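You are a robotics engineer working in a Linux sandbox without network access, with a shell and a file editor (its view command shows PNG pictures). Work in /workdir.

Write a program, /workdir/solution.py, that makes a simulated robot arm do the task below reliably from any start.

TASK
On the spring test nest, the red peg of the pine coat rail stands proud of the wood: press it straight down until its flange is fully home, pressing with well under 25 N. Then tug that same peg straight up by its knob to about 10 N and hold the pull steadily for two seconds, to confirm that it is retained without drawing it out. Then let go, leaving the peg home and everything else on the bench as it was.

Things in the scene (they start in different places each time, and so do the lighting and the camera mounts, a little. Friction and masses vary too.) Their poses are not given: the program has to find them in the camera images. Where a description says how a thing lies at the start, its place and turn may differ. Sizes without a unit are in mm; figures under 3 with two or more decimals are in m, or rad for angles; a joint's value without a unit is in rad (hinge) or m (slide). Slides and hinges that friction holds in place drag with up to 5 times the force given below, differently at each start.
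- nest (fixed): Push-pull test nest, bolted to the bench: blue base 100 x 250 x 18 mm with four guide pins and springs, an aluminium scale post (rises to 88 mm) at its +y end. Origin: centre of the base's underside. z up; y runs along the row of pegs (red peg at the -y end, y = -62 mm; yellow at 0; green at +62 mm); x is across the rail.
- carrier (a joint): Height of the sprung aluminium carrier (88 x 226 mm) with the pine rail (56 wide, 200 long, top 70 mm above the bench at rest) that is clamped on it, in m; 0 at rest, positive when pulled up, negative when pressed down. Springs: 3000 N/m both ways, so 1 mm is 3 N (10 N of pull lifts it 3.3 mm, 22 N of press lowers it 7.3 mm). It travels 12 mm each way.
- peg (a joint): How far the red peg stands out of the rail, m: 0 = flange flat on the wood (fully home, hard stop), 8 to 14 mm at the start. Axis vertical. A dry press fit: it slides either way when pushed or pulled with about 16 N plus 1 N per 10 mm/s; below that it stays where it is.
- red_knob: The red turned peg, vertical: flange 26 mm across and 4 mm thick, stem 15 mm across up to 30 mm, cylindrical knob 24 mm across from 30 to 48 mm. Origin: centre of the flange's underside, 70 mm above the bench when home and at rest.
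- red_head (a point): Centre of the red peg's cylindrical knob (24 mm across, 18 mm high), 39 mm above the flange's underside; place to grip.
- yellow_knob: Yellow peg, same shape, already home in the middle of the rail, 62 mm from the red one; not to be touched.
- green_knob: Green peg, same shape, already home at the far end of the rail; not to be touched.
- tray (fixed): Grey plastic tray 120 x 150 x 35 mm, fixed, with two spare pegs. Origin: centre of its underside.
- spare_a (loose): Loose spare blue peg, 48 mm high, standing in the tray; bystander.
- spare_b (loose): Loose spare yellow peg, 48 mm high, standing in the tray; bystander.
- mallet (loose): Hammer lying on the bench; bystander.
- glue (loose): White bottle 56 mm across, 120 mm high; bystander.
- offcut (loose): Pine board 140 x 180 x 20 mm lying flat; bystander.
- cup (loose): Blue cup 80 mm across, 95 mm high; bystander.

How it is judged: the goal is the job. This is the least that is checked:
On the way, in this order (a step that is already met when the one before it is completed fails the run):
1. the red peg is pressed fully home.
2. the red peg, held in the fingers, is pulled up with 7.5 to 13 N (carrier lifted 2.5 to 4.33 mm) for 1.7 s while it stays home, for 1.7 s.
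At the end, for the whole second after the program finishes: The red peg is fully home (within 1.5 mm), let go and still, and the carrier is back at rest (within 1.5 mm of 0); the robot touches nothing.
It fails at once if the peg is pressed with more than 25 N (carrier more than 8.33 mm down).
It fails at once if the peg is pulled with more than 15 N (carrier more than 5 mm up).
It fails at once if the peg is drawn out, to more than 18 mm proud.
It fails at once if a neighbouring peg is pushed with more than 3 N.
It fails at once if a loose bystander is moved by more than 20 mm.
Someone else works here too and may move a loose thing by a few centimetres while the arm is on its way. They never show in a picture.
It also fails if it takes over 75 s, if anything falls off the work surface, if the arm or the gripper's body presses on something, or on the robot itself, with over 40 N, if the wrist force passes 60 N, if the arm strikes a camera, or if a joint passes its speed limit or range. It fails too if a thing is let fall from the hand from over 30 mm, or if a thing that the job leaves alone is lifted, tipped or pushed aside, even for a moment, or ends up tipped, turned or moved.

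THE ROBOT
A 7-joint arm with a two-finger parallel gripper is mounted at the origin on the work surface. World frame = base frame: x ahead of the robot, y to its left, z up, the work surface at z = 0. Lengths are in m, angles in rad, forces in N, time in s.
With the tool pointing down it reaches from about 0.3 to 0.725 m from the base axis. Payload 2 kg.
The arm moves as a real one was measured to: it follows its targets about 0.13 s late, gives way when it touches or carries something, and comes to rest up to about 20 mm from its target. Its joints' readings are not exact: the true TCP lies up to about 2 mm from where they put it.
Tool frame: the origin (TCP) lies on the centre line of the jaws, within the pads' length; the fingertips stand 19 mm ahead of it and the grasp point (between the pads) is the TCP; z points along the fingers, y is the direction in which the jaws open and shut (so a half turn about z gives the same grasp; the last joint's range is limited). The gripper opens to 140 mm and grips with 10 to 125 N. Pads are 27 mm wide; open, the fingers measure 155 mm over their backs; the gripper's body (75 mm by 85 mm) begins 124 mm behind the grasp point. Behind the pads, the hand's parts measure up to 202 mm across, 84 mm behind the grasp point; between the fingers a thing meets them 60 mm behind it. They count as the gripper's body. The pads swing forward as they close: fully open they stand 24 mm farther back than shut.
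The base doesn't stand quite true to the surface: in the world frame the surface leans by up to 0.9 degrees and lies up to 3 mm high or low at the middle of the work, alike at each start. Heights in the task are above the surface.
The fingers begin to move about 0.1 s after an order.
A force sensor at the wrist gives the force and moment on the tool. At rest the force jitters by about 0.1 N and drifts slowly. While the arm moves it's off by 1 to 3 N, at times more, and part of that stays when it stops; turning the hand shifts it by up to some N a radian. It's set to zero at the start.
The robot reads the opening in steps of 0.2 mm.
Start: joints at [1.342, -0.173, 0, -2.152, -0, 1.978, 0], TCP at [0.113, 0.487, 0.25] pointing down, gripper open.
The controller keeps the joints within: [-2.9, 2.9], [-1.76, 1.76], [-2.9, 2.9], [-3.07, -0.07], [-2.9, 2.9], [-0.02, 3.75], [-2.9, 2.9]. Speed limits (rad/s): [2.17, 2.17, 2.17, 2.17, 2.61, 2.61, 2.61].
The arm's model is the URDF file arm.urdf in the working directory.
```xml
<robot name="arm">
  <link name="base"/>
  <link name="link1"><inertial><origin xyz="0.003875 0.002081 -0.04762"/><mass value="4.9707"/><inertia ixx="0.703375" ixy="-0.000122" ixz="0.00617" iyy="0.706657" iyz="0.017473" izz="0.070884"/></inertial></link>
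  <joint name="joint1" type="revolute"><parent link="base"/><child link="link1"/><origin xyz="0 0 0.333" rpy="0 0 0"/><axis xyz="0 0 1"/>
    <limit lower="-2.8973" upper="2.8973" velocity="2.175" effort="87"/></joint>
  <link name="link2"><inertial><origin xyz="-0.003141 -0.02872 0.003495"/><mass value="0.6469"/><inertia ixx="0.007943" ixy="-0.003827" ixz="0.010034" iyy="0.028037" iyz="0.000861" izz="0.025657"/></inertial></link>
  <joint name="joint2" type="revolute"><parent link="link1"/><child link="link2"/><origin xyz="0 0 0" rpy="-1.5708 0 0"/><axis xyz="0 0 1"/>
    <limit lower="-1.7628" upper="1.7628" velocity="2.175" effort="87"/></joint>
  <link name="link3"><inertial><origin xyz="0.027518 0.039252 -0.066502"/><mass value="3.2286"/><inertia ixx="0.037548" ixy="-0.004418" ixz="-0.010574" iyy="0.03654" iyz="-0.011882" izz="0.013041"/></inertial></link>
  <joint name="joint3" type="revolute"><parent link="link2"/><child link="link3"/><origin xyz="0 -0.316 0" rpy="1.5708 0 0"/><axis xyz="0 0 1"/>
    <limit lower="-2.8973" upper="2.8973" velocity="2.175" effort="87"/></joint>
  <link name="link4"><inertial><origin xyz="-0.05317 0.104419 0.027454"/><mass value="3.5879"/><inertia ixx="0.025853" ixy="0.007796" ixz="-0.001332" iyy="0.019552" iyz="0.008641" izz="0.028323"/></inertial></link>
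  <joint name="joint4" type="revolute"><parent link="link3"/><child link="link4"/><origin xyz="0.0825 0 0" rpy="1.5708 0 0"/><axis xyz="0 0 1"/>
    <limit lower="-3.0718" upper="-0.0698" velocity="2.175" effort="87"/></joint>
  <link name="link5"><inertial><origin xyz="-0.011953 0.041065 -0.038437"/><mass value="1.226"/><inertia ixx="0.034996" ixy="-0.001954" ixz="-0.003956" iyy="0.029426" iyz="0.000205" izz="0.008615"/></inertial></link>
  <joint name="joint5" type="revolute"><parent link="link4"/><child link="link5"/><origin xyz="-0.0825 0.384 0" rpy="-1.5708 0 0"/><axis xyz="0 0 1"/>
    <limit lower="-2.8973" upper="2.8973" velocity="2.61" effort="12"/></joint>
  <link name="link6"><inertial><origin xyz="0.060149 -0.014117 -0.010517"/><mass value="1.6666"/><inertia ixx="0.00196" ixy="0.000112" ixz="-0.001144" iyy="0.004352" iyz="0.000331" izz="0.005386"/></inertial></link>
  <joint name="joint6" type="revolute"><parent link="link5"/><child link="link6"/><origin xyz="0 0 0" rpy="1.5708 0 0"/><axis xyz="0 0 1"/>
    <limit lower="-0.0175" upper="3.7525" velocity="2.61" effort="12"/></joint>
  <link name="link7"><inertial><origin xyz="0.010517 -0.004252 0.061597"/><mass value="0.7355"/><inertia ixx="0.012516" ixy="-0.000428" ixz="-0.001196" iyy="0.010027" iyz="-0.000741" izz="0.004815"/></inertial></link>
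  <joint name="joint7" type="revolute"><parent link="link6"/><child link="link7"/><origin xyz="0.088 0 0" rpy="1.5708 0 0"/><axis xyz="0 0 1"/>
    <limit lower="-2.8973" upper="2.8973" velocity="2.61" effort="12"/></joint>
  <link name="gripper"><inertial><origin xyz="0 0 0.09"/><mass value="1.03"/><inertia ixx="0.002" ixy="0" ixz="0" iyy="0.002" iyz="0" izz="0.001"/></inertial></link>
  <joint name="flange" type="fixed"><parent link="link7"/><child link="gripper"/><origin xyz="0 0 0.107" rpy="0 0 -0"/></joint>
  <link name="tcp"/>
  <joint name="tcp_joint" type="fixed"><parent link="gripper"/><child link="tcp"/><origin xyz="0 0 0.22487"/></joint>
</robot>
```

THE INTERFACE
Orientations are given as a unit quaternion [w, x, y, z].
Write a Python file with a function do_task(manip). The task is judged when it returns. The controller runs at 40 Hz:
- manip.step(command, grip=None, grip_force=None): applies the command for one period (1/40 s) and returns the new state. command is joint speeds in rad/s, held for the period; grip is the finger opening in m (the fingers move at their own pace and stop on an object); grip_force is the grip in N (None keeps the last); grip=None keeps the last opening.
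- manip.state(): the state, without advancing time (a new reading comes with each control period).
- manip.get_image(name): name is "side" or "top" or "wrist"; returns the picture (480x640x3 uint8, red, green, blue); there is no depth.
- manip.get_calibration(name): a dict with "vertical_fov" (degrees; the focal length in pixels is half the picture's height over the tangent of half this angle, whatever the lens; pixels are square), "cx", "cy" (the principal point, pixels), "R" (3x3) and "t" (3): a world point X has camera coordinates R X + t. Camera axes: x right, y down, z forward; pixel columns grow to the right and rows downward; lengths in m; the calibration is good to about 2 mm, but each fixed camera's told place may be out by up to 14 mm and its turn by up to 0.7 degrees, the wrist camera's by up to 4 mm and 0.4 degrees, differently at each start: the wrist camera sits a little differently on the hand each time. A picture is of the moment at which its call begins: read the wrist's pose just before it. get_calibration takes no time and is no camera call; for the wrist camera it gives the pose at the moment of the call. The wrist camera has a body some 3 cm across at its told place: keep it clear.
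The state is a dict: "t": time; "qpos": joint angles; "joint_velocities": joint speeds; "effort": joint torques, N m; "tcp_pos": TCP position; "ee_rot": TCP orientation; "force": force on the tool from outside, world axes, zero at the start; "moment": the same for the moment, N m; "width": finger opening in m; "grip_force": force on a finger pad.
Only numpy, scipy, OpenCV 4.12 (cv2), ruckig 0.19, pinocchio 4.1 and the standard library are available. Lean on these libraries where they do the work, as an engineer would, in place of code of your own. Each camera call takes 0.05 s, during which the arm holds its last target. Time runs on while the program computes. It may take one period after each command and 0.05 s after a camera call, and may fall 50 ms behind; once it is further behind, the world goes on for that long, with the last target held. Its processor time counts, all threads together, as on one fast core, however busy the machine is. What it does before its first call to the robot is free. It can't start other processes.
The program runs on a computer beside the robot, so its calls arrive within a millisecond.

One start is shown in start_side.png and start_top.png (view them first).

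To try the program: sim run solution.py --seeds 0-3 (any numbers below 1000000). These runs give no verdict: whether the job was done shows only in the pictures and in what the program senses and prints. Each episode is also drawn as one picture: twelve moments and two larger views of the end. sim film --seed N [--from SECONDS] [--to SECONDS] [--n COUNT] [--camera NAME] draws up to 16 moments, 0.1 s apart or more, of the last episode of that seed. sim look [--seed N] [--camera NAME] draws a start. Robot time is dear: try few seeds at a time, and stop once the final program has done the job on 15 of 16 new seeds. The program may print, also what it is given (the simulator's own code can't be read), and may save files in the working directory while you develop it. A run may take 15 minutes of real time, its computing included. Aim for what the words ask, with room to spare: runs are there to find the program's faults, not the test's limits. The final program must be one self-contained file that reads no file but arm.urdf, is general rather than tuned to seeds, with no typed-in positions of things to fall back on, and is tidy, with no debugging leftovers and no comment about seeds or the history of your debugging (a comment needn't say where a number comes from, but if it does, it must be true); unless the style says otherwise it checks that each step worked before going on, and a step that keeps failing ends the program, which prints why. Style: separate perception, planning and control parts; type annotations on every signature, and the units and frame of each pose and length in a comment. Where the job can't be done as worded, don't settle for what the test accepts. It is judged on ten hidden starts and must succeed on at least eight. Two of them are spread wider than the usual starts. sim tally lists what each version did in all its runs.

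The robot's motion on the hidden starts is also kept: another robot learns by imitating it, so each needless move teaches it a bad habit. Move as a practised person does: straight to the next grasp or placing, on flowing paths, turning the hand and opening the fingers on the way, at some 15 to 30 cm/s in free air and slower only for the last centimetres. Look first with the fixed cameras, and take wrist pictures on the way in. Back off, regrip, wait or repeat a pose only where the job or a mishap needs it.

View /workdir/start_side.png

View /workdir/start_top.png

```bash
cd /workdir; ls -la; sim --help; nproc; python -V
```

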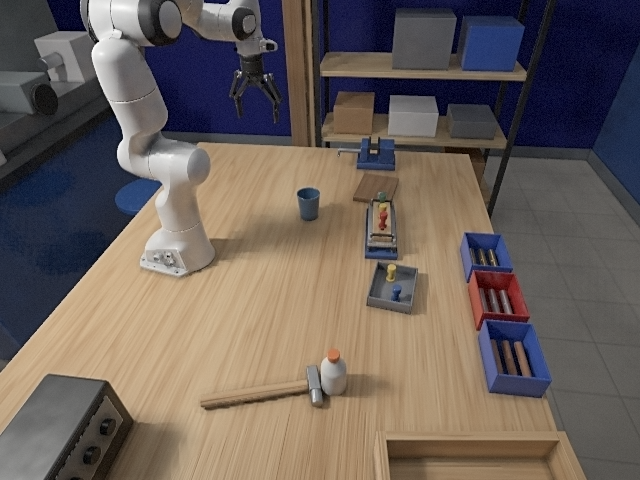

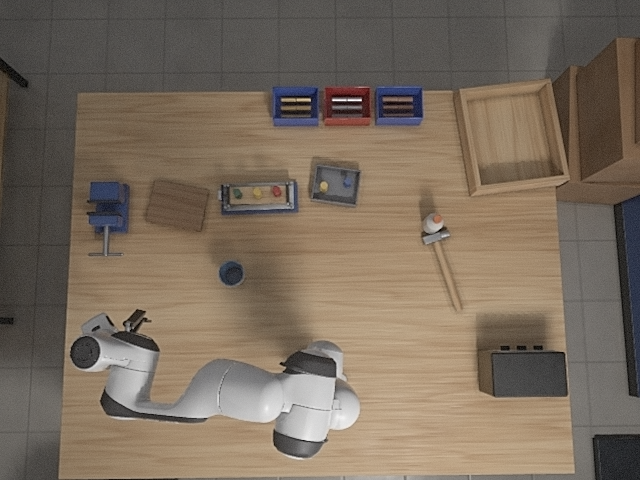

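```text
total 888
drwxr-xr-x  3 agent agent   4096 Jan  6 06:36 .
drwxr-xr-x 23 root  root    4096 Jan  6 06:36 ..
-rw-r--r--  1 agent agent   3564 Jan  1  1970 arm.urdf
drwxr-xr-x  2 agent agent   4096 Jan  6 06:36 pics
-rw-r--r--  1 agent agent 434401 Jan  1  1970 start_side.png
-rw-r--r--  1 agent agent 450911 Jan  1  1970 start_top.png
usage: sim [-h] {run,look,film,tally} ...

positional arguments:
  {run,look,film,tally}

options:
  -h, --help            show this help message and exit
4
Python 3.13.15
```

```bash
cd /workdir; for c in run look film tally; do sim $c --help; done; ls pics; for s in 1 2 3; do sim look --seed $s; done; sim look --seed 1 --camera wrist
```

```text
usage: sim run [-h] [--seeds SEEDS] [--film] program

positional arguments:
  program

options:
  -h, --help     show this help message and exit
  --seeds SEEDS
  --film
usage: sim look [-h] [--seed SEED] [--camera CAMERA]

options:
  -h, --help       show this help message and exit
  --seed SEED
  --camera CAMERA
usage: sim film [-h] [--seed SEED] [--from START] [--to STOP] [--n N]
                [--camera CAMERA]

options:
  -h, --help       show this help message and exit
  --seed SEED
  --from START
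  --to STOP
  --n N
  --camera CAMERA
usage: sim tally [-h] [program]

positional arguments:
  program

options:
  -h, --help  show this help message and exit
picture: /workdir/pics/look_1.png
picture: /workdir/pics/look_2.png
picture: /workdir/pics/look_3.png
picture: /workdir/pics/look_4.png
```

View /workdir/pics/look_1.png

View /workdir/pics/look_2.png

View /workdir/pics/look_3.png

View /workdir/pics/look_4.png

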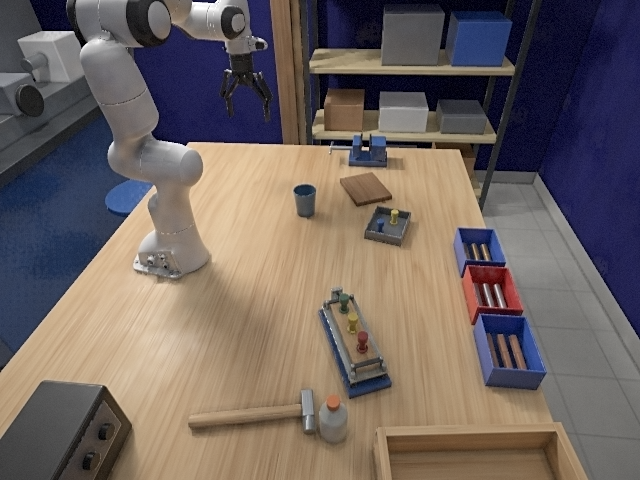

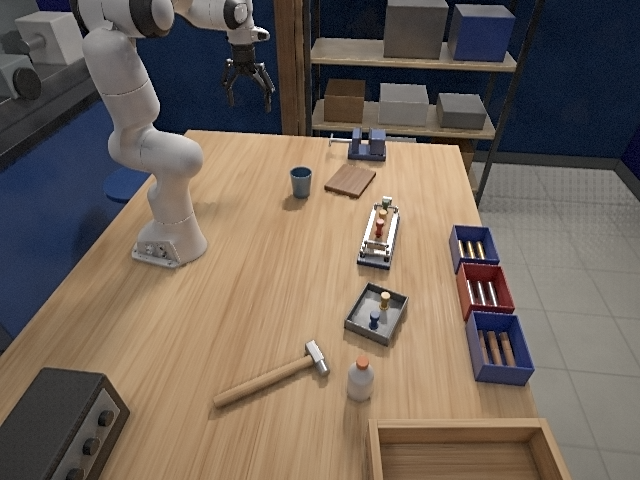

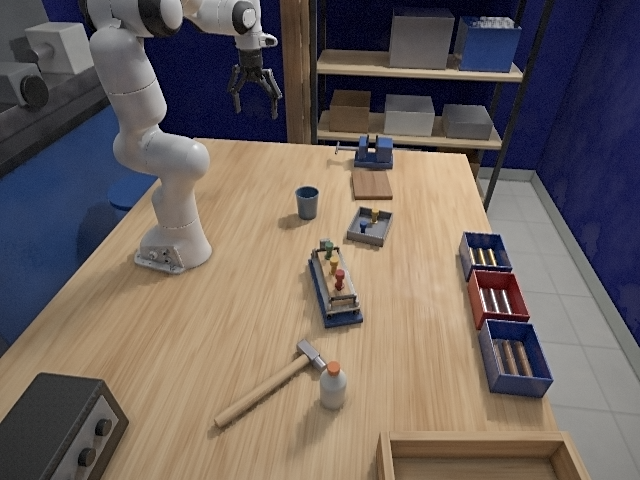

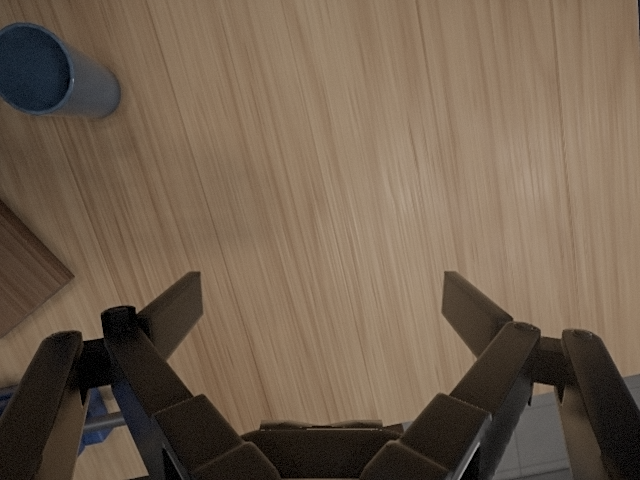

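```bash
cd /workdir; mkdir -p dev data; cat > dev/grab.py <<'E'
import pickle, time, numpy as np, os
def do_task(manip):
    d={'state':manip.state()}
    for n in ('top','side','wrist'):
        d[n]=(manip.get_image(n),manip.get_calibration(n))
    k=len([f for f in os.listdir('/workdir/data') if f.startswith('s')])
    pickle.dump(d,open(f'/workdir/data/s{time.time_ns()}.pkl','wb'))
    np.set_printoptions(precision=4,suppress=True)
    if k==0:
        print(d['state'])
        for n in ('top','side','wrist'): print(n,d[n][1], -np.array(d[n][1]['R']).T@d[n][1]['t'])
E
time sim run dev/grab.py --seeds 0-7; ls data
```

```text
seed 0: ran (1.45 s)
  peaks (forces smoothed over 0.04 s; joint_speed as a share of its limit): {'wrist_N': 0.03, 'joint_speed': 0.0}
seed 1: ran (1.45 s)
  peaks (forces smoothed over 0.04 s; joint_speed as a share of its limit): {'wrist_N': 0.03, 'joint_speed': 0.0}
  printed:
    {'t': 0.0, 'qpos': array([ 1.342 , -0.1737, -0.    , -2.1529,  0.    ,  1.9783, -0.    ]), 'joint_velocities': array([-0.0006, -0.0001,  0.0009,  0.0007,  0.0006,  0.0006,  0.0003]), 'effort': array([  0.0717, -25.6323,  -0.0437,  24.05  ,   0.6691,   2.6182,
            -0.0421]), 'tcp_pos': array([0.1133, 0.4865, 0.2498]), 'ee_rot': array([ 0.0003,  0.7832,  0.6218, -0.0004]), 'force': array([0., 0., 0.]), 'moment': array([ 0.006 , -0.0137,  0.0041]), 'grip_force': 0.0, 'width': 0.140044}
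    top {'vertical_fov': 43.82605914768346, 'cx': 314.10858875632425, 'cy': 238.1864845327557, 'R': array([[-0.0196, -0.9997, -0.0177],
           [-0.9885,  0.0221, -0.1495],
           [ 0.1498,  0.0146, -0.9886]]), 't': array([0.0462, 0.4322, 1.894 ])} [0.1443 0.0091 1.9378]
    side {'vertical_fov': 62.483131346875815, 'cx': 324.48139310352144, 'cy': 236.7314430594159, 'R': array([[ 0.9949,  0.0987, -0.0192],
           [ 0.0472, -0.6275, -0.7772],
           [-0.0888,  0.7723, -0.629 ]]), 't': array([-0.4343,  0.0594,  1.2283])} [ 0.5383 -0.8685  0.8105]
    wrist {'vertical_fov': 67.37468821886404, 'cx': 323.26847869670434, 'cy': 242.18140799214422, 'R': array([[-0.9736,  0.2285,  0.0007],
           [ 0.2232,  0.9503,  0.217 ],
           [ 0.0489,  0.2114, -0.9762]]), 't': array([ 0.0011, -0.5144,  0.3513])} [0.0987 0.4143 0.4545]
seed 2: ran (1.45 s)
  peaks (forces smoothed over 0.04 s; joint_speed as a share of its limit): {'wrist_N': 0.03, 'joint_speed': 0.0}
seed 3: ran (1.45 s)
  peaks (forces smoothed over 0.04 s; joint_speed as a share of its limit): {'wrist_N': 0.03, 'joint_speed': 0.0}
seed 4: ran (1.45 s)
  peaks (forces smoothed over 0.04 s; joint_speed as a share of its limit): {'wrist_N': 0.03, 'joint_speed': 0.0}
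seed 5: ran (1.45 s)
  peaks (forces smoothed over 0.04 s; joint_speed as a share of its limit): {'wrist_N': 0.03, 'joint_speed': 0.0}
seed 6: ran (1.45 s)
  peaks (forces smoothed over 0.04 s; joint_speed as a share of its limit): {'wrist_N': 0.03, 'joint_speed': 0.0}
seed 7: ran (1.45 s)
  peaks (forces smoothed over 0.04 s; joint_speed as a share of its limit): {'wrist_N': 0.03, 'joint_speed': 0.0}
8 run
s1799217405811573816.pkl
s1799217406021482886.pkl
s1799217406039608819.pkl
s1799217406444684789.pkl
s1799217408482664166.pkl
s1799217408492748114.pkl
s1799217408789082626.pkl
s1799217409115537519.pkl

real	0m5.444s
user	0m0.019s
sys	0m0.004s
```

```bash
cd /workdir; cat > dev/v.py <<'E'
import pickle,glob,numpy as np,cv2
np.set_printoptions(precision=4,suppress=True)
from scipy.spatial.transform import Rotation as Ro
T=[];S=[]
for f in sorted(glob.glob('data/s*.pkl')):
    d=pickle.load(open(f,'rb'))
    T.append(cv2.resize(d['top'][0][120:300,130:490],None,fx=2,fy=2,interpolation=cv2.INTER_CUBIC))
    S.append(cv2.resize(d['side'][0][170:420,270:460],None,fx=2,fy=2,interpolation=cv2.INTER_CUBIC))
    c=d['wrist'][1];s=d['state'];q=s['ee_rot'];R=Ro.from_quat([*q[1:],q[0]]).as_matrix()
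    print(R.T@(-c['R'].T@c['t']-s['tcp_pos']), (R.T@c['R'].T)[:,2],(R.T@c['R'].T)[:,0],c['vertical_fov'])
cv2.imwrite('pics/t.png',np.vstack([np.hstack(T[i:i+2]) for i in range(0,8,2)])[...,::-1])
cv2.imwrite('pics/s.png',np.vstack([np.hstack(S[i:i+4]) for i in range(0,8,4)])[...,::-1])
E
python dev/v.py
```

View /workdir/pics/t.png

View /workdir/pics/s.png

```text
[-0.0738  0.0022 -0.2047] [ 0.2179 -0.0003  0.976 ] [ 0.0017 -1.     -0.0007] 67.37468821886404
[-0.0738  0.0022 -0.2047] [ 0.2179 -0.0003  0.976 ] [ 0.0017 -1.     -0.0007] 67.37468821886404
[-0.0738  0.0022 -0.2047] [ 0.2179 -0.0003  0.976 ] [ 0.0017 -1.     -0.0007] 67.37468821886404
[-0.0738  0.0022 -0.2047] [ 0.2179 -0.0003  0.976 ] [ 0.0017 -1.     -0.0007] 67.37468821886404
[-0.0738  0.0022 -0.2047] [ 0.2179 -0.0003  0.976 ] [ 0.0017 -1.     -0.0007] 67.37468821886404
[-0.0738  0.0021 -0.2047] [ 0.2179 -0.0003  0.976 ] [ 0.0017 -1.     -0.0007] 67.37468821886404
[-0.0738  0.0021 -0.2047] [ 0.2178 -0.0003  0.976 ] [ 0.0017 -1.     -0.0007] 67.37468821886404
[-0.0738  0.0021 -0.2047] [ 0.2179 -0.0003  0.976 ] [ 0.0017 -1.     -0.0007] 67.37468821886404
```

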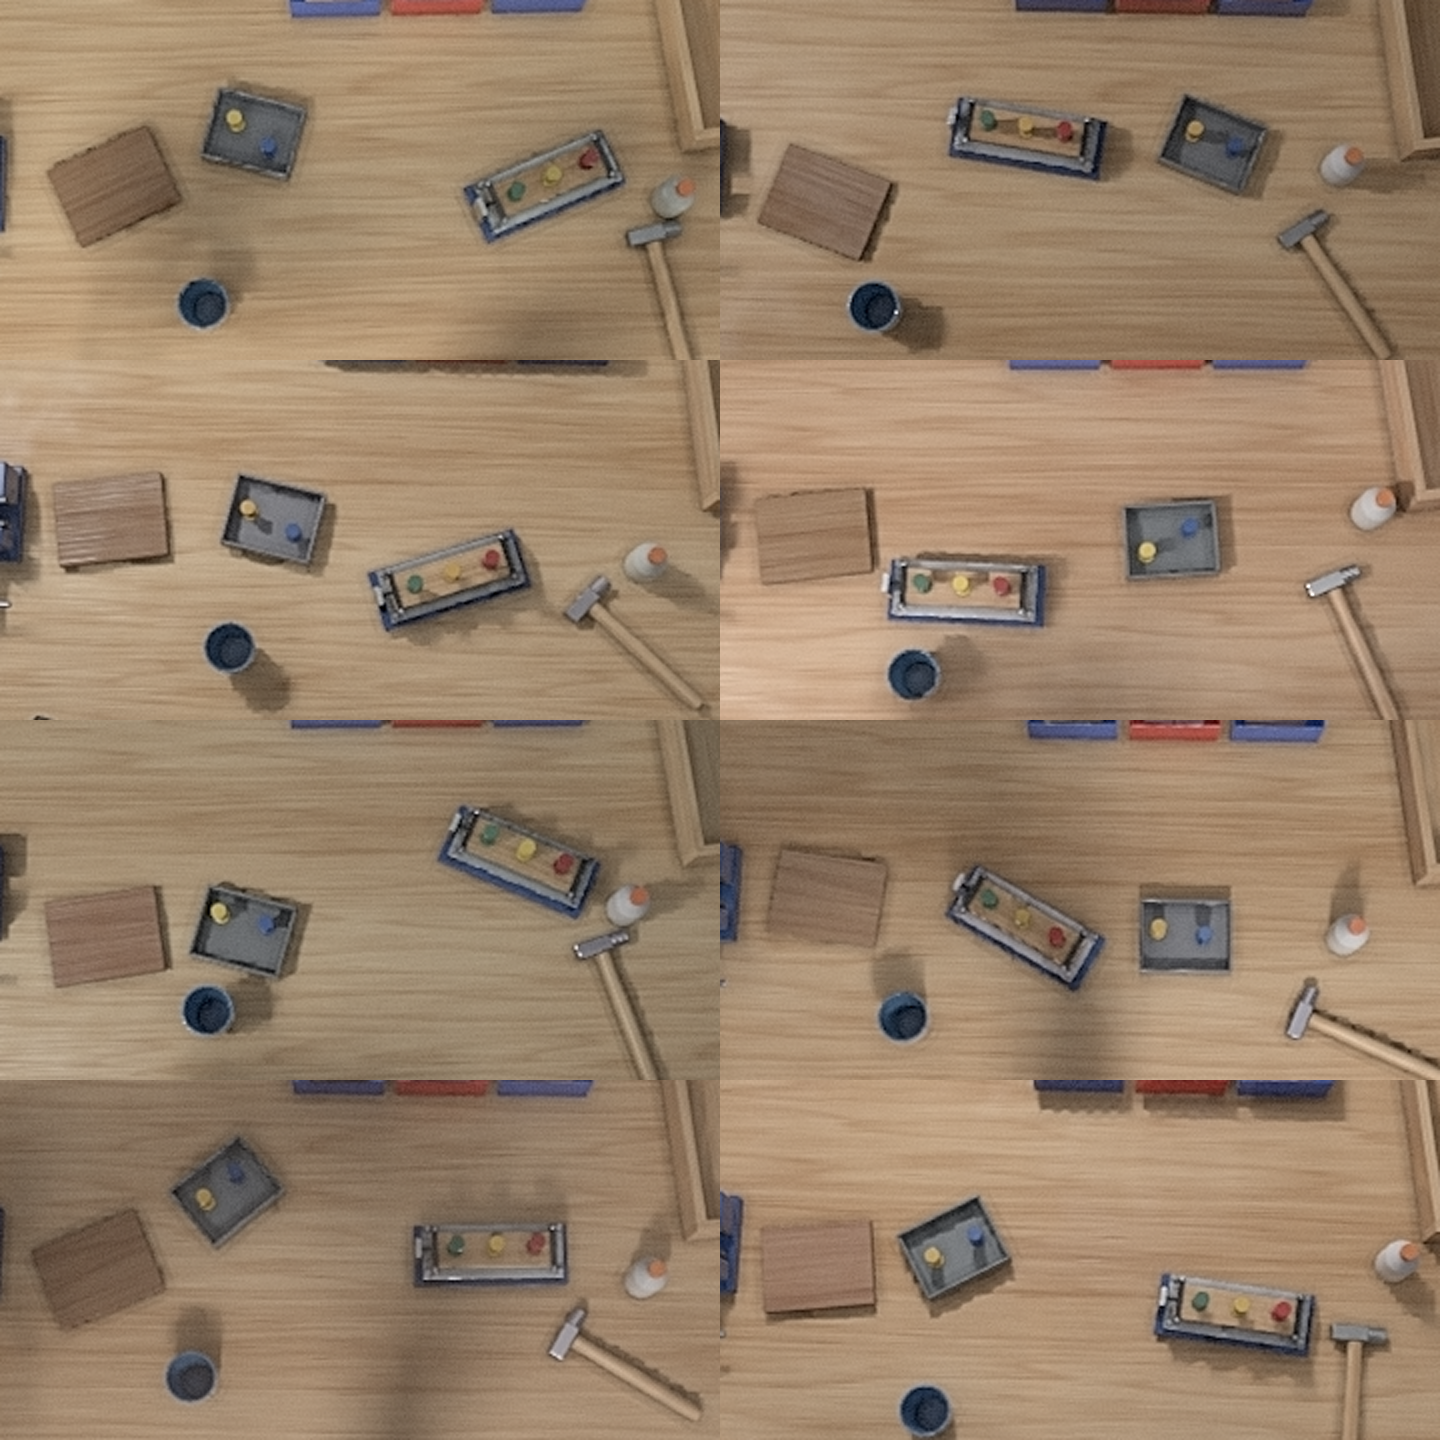

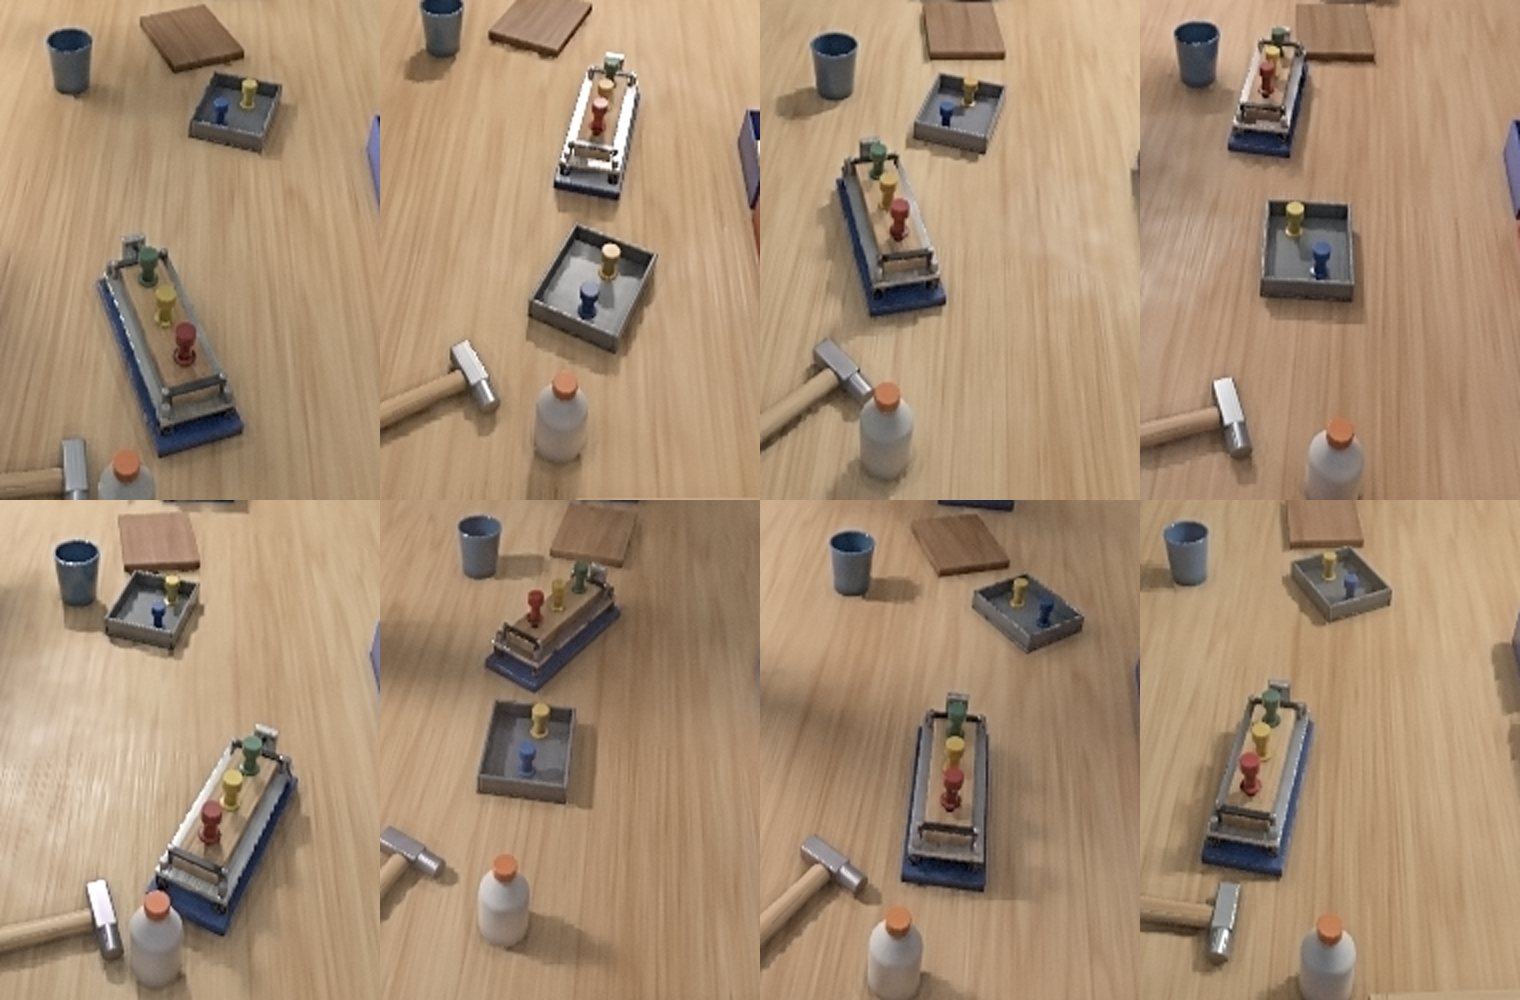

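```bash
cd /workdir; cat > dev/c.py <<'E'
import pickle,glob,numpy as np,cv2
np.set_printoptions(precision=4,suppress=True)
rows=[]
for f in sorted(glob.glob('data/s*.pkl')):
    d=pickle.load(open(f,'rb'))
    im=d['top'][0][120:300,130:490]
    L=np.log(cv2.GaussianBlur(im.astype(np.float32),(0,0),1)+8)
    rg=L[...,0]-L[...,1]; gb=L[...,1]-L[...,2]
    print(np.median(rg),np.median(gb),rg.max(),rg.min(),gb.max())
    rows.append(np.hstack([im[...,::-1]]+[cv2.cvtColor(np.clip(128+200*(x-np.median(x)),0,255).astype(np.uint8),cv2.COLOR_GRAY2BGR) for x in (rg,gb)]))
cv2.imwrite('pics/t.png',np.vstack(rows))
E
python dev/c.py
```

View /workdir/pics/t.png

```text
0.15302682 0.22893977 0.6723528 -0.39640522 0.5221858
0.16564941 0.21568394 0.6935911 -0.48566532 0.5488694
0.14872098 0.20450759 0.6114998 -0.33657122 0.42617178
0.18138027 0.1888144 0.69432926 -0.35114408 0.43268633
0.12929153 0.19676137 0.5948 -0.48884177 0.48357964
0.16880918 0.20798612 1.1876967 -0.4906106 0.413126
0.16352415 0.19206214 0.6298938 -0.12687016 0.4179716
0.17019176 0.20298624 0.9479296 -0.4161632 0.5107708
```

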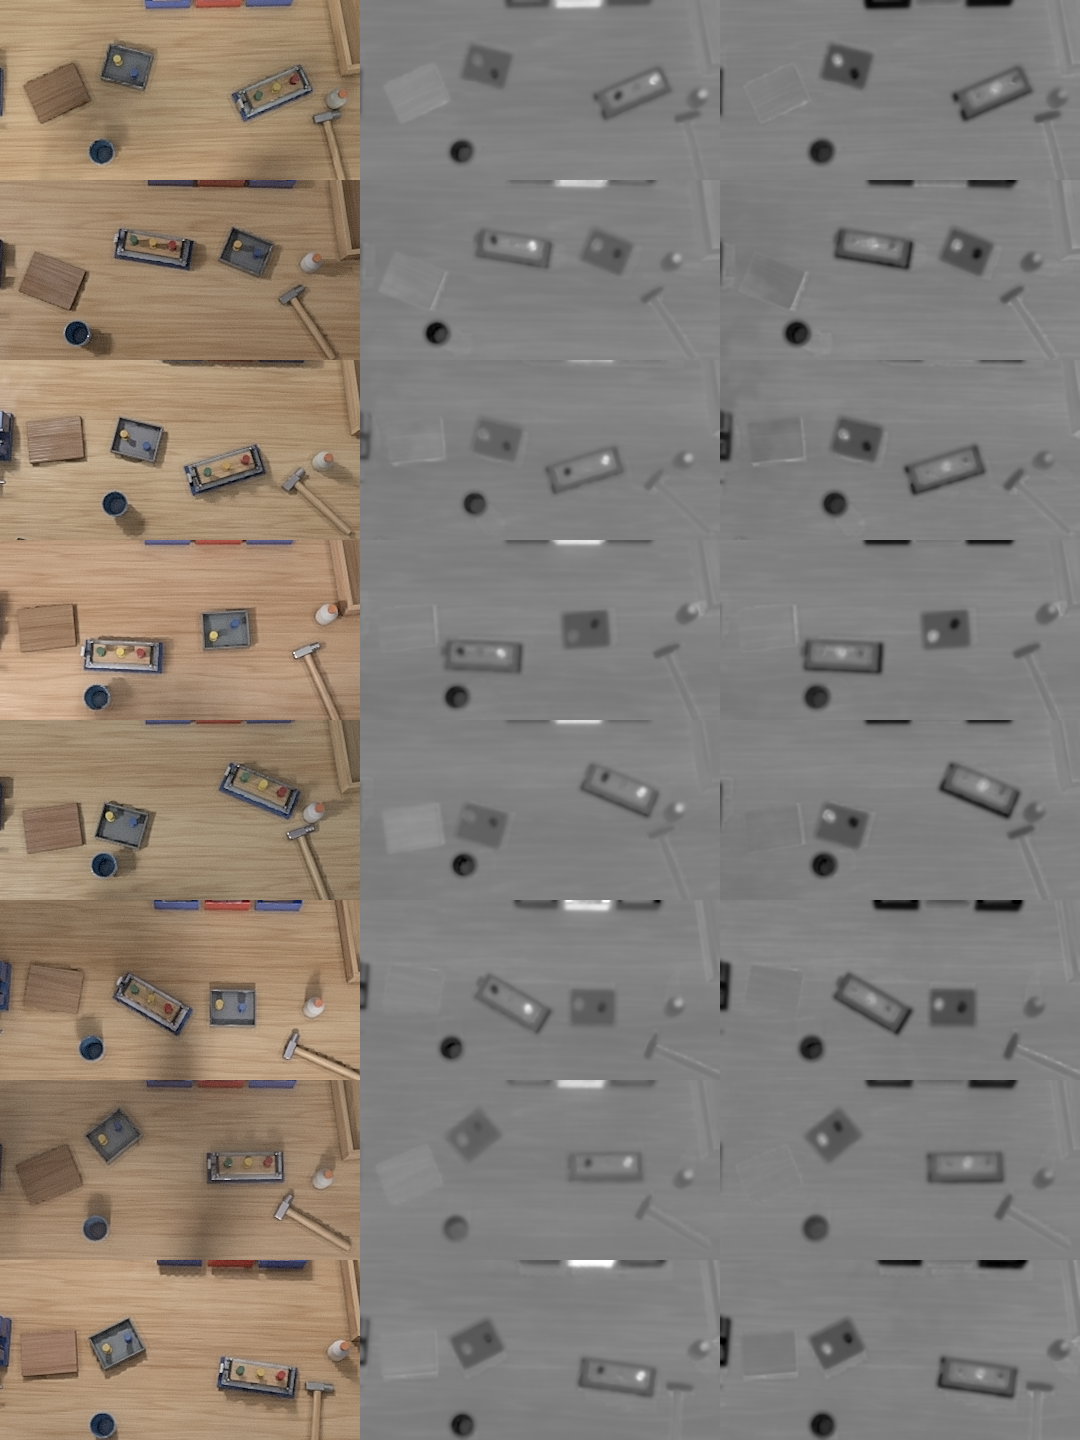

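```bash
cd /workdir; cat > dev/base.py <<'E'
from __future__ import annotations
from dataclasses import dataclass
from typing import Any
import cv2, numpy as np, pinocchio as pin
cv2.setNumThreads(1)
DT=0.025
@dataclass
class View:
    image: np.ndarray
    K: np.ndarray
    R: np.ndarray
    t: np.ndarray
    @property
    def centre(self): return -self.R.T@self.t
    def project(self,p):
        h=(p@self.R.T+self.t)@self.K.T
        return h[...,:2]/h[...,2:]
def mkview(im,c):
    f=im.shape[0]/2/np.tan(np.radians(c['vertical_fov'])/2)
    return View(im,np.array([[f,0,c['cx']],[0,f,c['cy']],[0,0,1]]),np.array(c['R']),np.array(c['t']))
def find_row(view,lo,hi,z=0.115,cell=0.004):
    n=np.ceil((np.array(hi)-lo)/cell).astype(int)
    H=view.K@np.column_stack([view.R[:,0]*cell,view.R[:,1]*cell,view.R@[lo[0],lo[1],z]+view.t])
    plan=cv2.warpPerspective(view.image,H,(int(n[0]),int(n[1])),flags=cv2.INTER_LINEAR|cv2.WARP_INVERSE_MAP,borderMode=cv2.BORDER_REPLICATE)
    L=np.log(cv2.GaussianBlur(plan.astype(np.float32),(0,0),1)+8)
    def spots(x): return cv2.GaussianBlur(x,(0,0),0.005/cell)-cv2.GaussianBlur(x,(0,0),0.016/cell)
    rg=spots(L[...,0]-L[...,1]); gb=spots(L[...,1]-L[...,2])
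    def peaks(m):
        r,c=np.nonzero((m==cv2.dilate(m,np.ones((5,5),np.uint8)))&(m>0.02))
        k=np.argsort(-m[r,c])[:40]
        return np.column_stack([c[k],r[k]]),m[r[k],c[k]]
    pr,sr=peaks(rg);pg,sg=peaks(-rg)
    gbd=cv2.dilate(gb,np.ones((3,3),np.uint8))
    mid=(pr[:,None]+pg[None])//2
    d=np.linalg.norm(pr[:,None]-pg[None],axis=2)*cell
    sc=np.cbrt(sr[:,None]*sg[None]*np.maximum(gbd[mid[...,1],mid[...,0]],0))*np.exp(-((d-0.124)/0.02)**2)
    i,j=np.unravel_index(sc.argmax(),sc.shape)
    o=np.sort(sc.ravel())[::-1]
    v=pg[j]-pr[i]
    return np.append(lo+pr[i]*cell,z),np.arctan2(v[1],v[0]),o[:3],d[i,j]
E
cat > dev/t1.py <<'E'
import sys;sys.path.insert(0,'dev')
from base import *
import pickle,glob,time
np.set_printoptions(precision=4,suppress=True)
for f in sorted(glob.glob('data/s*.pkl')):
    d=pickle.load(open(f,'rb'))
    for n in ('top','side'):
        t=time.time();r=find_row(mkview(*d[n]),np.array([.2,-.65]),np.array([.8,.65]));print(n,*r,time.time()-t)
E
python dev/t1.py
cat dev/base.py > dev/probe.py; cat >> dev/probe.py <<'E'
import pickle,time
model=pin.buildModelFromUrdf('arm.urdf');data=model.createData();FID=model.getFrameId('tcp')
def fk(q):
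    pin.framesForwardKinematics(model,data,q);M=data.oMf[FID];return M.translation.copy(),M.rotation.copy()
def down(y):
    c,s=np.cos(y),np.sin(y);return np.array([[c,s,0],[s,-c,0],[0,0,-1]])
def ik(q,p,R):
    q=q.copy()
    for _ in range(3):
        p0,R0=fk(q);J=pin.computeFrameJacobian(model,data,q,FID,pin.LOCAL_WORLD_ALIGNED)
        e=np.r_[p-p0,pin.log3(R@R0.T)];k=[0,1,3,4,5,6]
        q[k]+=np.linalg.solve(J[:,k],e)
    return q
def do_task(manip):
    log=[];ims=[]
    v=mkview(manip.get_image('top'),manip.get_calibration('top'))
    p,yaw,*_=find_row(v,np.array([.2,-.65]),np.array([.8,.65]))
    s=manip.state();qc=np.array(s['qpos']);p0,R0=fk(qc);y0=np.arctan2(R0[1,0],R0[0,0])
    def go(P,Y,g=None):
        nonlocal qc,s
        q=ik(qc,P,down(Y));s=manip.step((q-qc)/DT,grip=g);qc=q;log.append(dict(s,qc=q,pc=P.copy()))
    def pic():
        st=manip.state();c=manip.get_calibration('wrist');ims.append((manip.get_image('wrist'),c,st))
    g=np.r_[p[:2],0.22];T=np.linalg.norm(g-p0)/.25+.6;N=int(T/DT)
    sm=lambda u:u*u*(3-2*u)
    for i in range(1,N+1):
        u=sm(i/N);go(p0+(g-p0)*u,y0+(yaw-y0)*u,0.07)
        if N-i in (35,20):pic()
    for i in range(30):go(g,yaw)
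    pic()
    h=g-[0,0,.055]
    for i in range(1,31):go(g+(h-g)*sm(i/30),yaw)
    for i in range(30):go(h,yaw)
    pic()
    for i in range(80):go(h+[0,0,i*.00025],yaw)
    for i in range(20):go(h+[0,0,.02],yaw)
    for i in range(80):go(h+[0,0,.02-i*.00025],yaw)
    for i in range(20):go(h,yaw,.024)
    pic()
    pickle.dump((log,ims,p,yaw),open(f'data/p{time.time_ns()}.pkl','wb'))
E
sim run dev/probe.py --seeds 1-2; python -c "import matplotlib"
```

```text
top [ 0.536 -0.306  0.115] 1.97568811307998 [0.1644 0.0631 0.0618] 0.12185236969382254 0.004659414291381836
side [ 0.552 -0.346  0.115] 1.9576720445259248 [0.146  0.1012 0.1005] 0.11661903789690602 0.0018265247344970703
top [0.616 0.05  0.115] 1.442473099109102 [0.1586 0.0702 0.0602] 0.12502799686470228 0.0018496513366699219
side [0.352 0.602 0.115] 0.12435499454676144 [0.1192 0.1119 0.1112] 0.1289961239727768 0.001756906509399414
top [ 0.476 -0.17   0.115] 1.8925468811915387 [0.1639 0.0828 0.0739] 0.12649110640673517 0.001953125
side [ 0.484 -0.162  0.115] 1.902855794337782 [0.1638 0.0999 0.0948] 0.12270289320142373 0.001791238784790039
top [0.456 0.138 0.115] 1.5385494443596428 [0.1626 0.077  0.0749] 0.1240644993541666 0.0015172958374023438
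side [0.444 0.138 0.115] 1.5042281630190728 [0.1576 0.0962 0.0808] 0.12026637102698327 0.0015070438385009766
top [ 0.56  -0.298  0.115] 1.1361261116456518 [0.1739 0.1032 0.099 ] 0.12348279232346505 0.0017626285552978516
side [ 0.564 -0.302  0.115] 1.1618884978439712 [0.1528 0.1345 0.0994] 0.13078226179417454 0.0015435218811035156
top [0.46  0.078 0.115] 1.0768549578753155 [0.1543 0.0765 0.0537] 0.11811858448186721 0.0015110969543457031
side [0.464 0.082 0.115] 1.0303768265243125 [0.1178 0.0707 0.0668] 0.11661903789690602 0.0014507770538330078
top [ 0.556 -0.262  0.115] 1.6030432092301505 [0.1335 0.0535 0.0521] 0.1240644993541666 0.0015230178833007812
side [ 0.564 -0.238  0.115] 1.6052654277944047 [0.1557 0.1168 0.1091] 0.11606894502837527 0.0014679431915283203
top [ 0.452 -0.266  0.115] 1.4743225516123097 [0.1745 0.0987 0.0657] 0.1245792920191795 0.0015108585357666016
side [ 0.44  -0.254  0.115] 1.433730152484709 [0.1406 0.095  0.088 ] 0.11709824934643558 0.0014433860778808594
seed 1: ran (13.02 s)
  peaks (forces smoothed over 0.04 s; joint_speed as a share of its limit): {'wrist_N': 1.01, 'joint_speed': 0.46}
seed 2: ran (12.1 s)
  peaks (forces smoothed over 0.04 s; joint_speed as a share of its limit): {'wrist_N': 1.12, 'joint_speed': 0.31}
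seed 1 drawn, picture: /workdir/pics/film_10_1.png
seed 2 drawn, picture: /workdir/pics/film_10_2.png
2 run
Traceback (most recent call last):
  File "<string>", line 1, in <module>
    import matplotlib
ModuleNotFoundError: No module named 'matplotlib'
```

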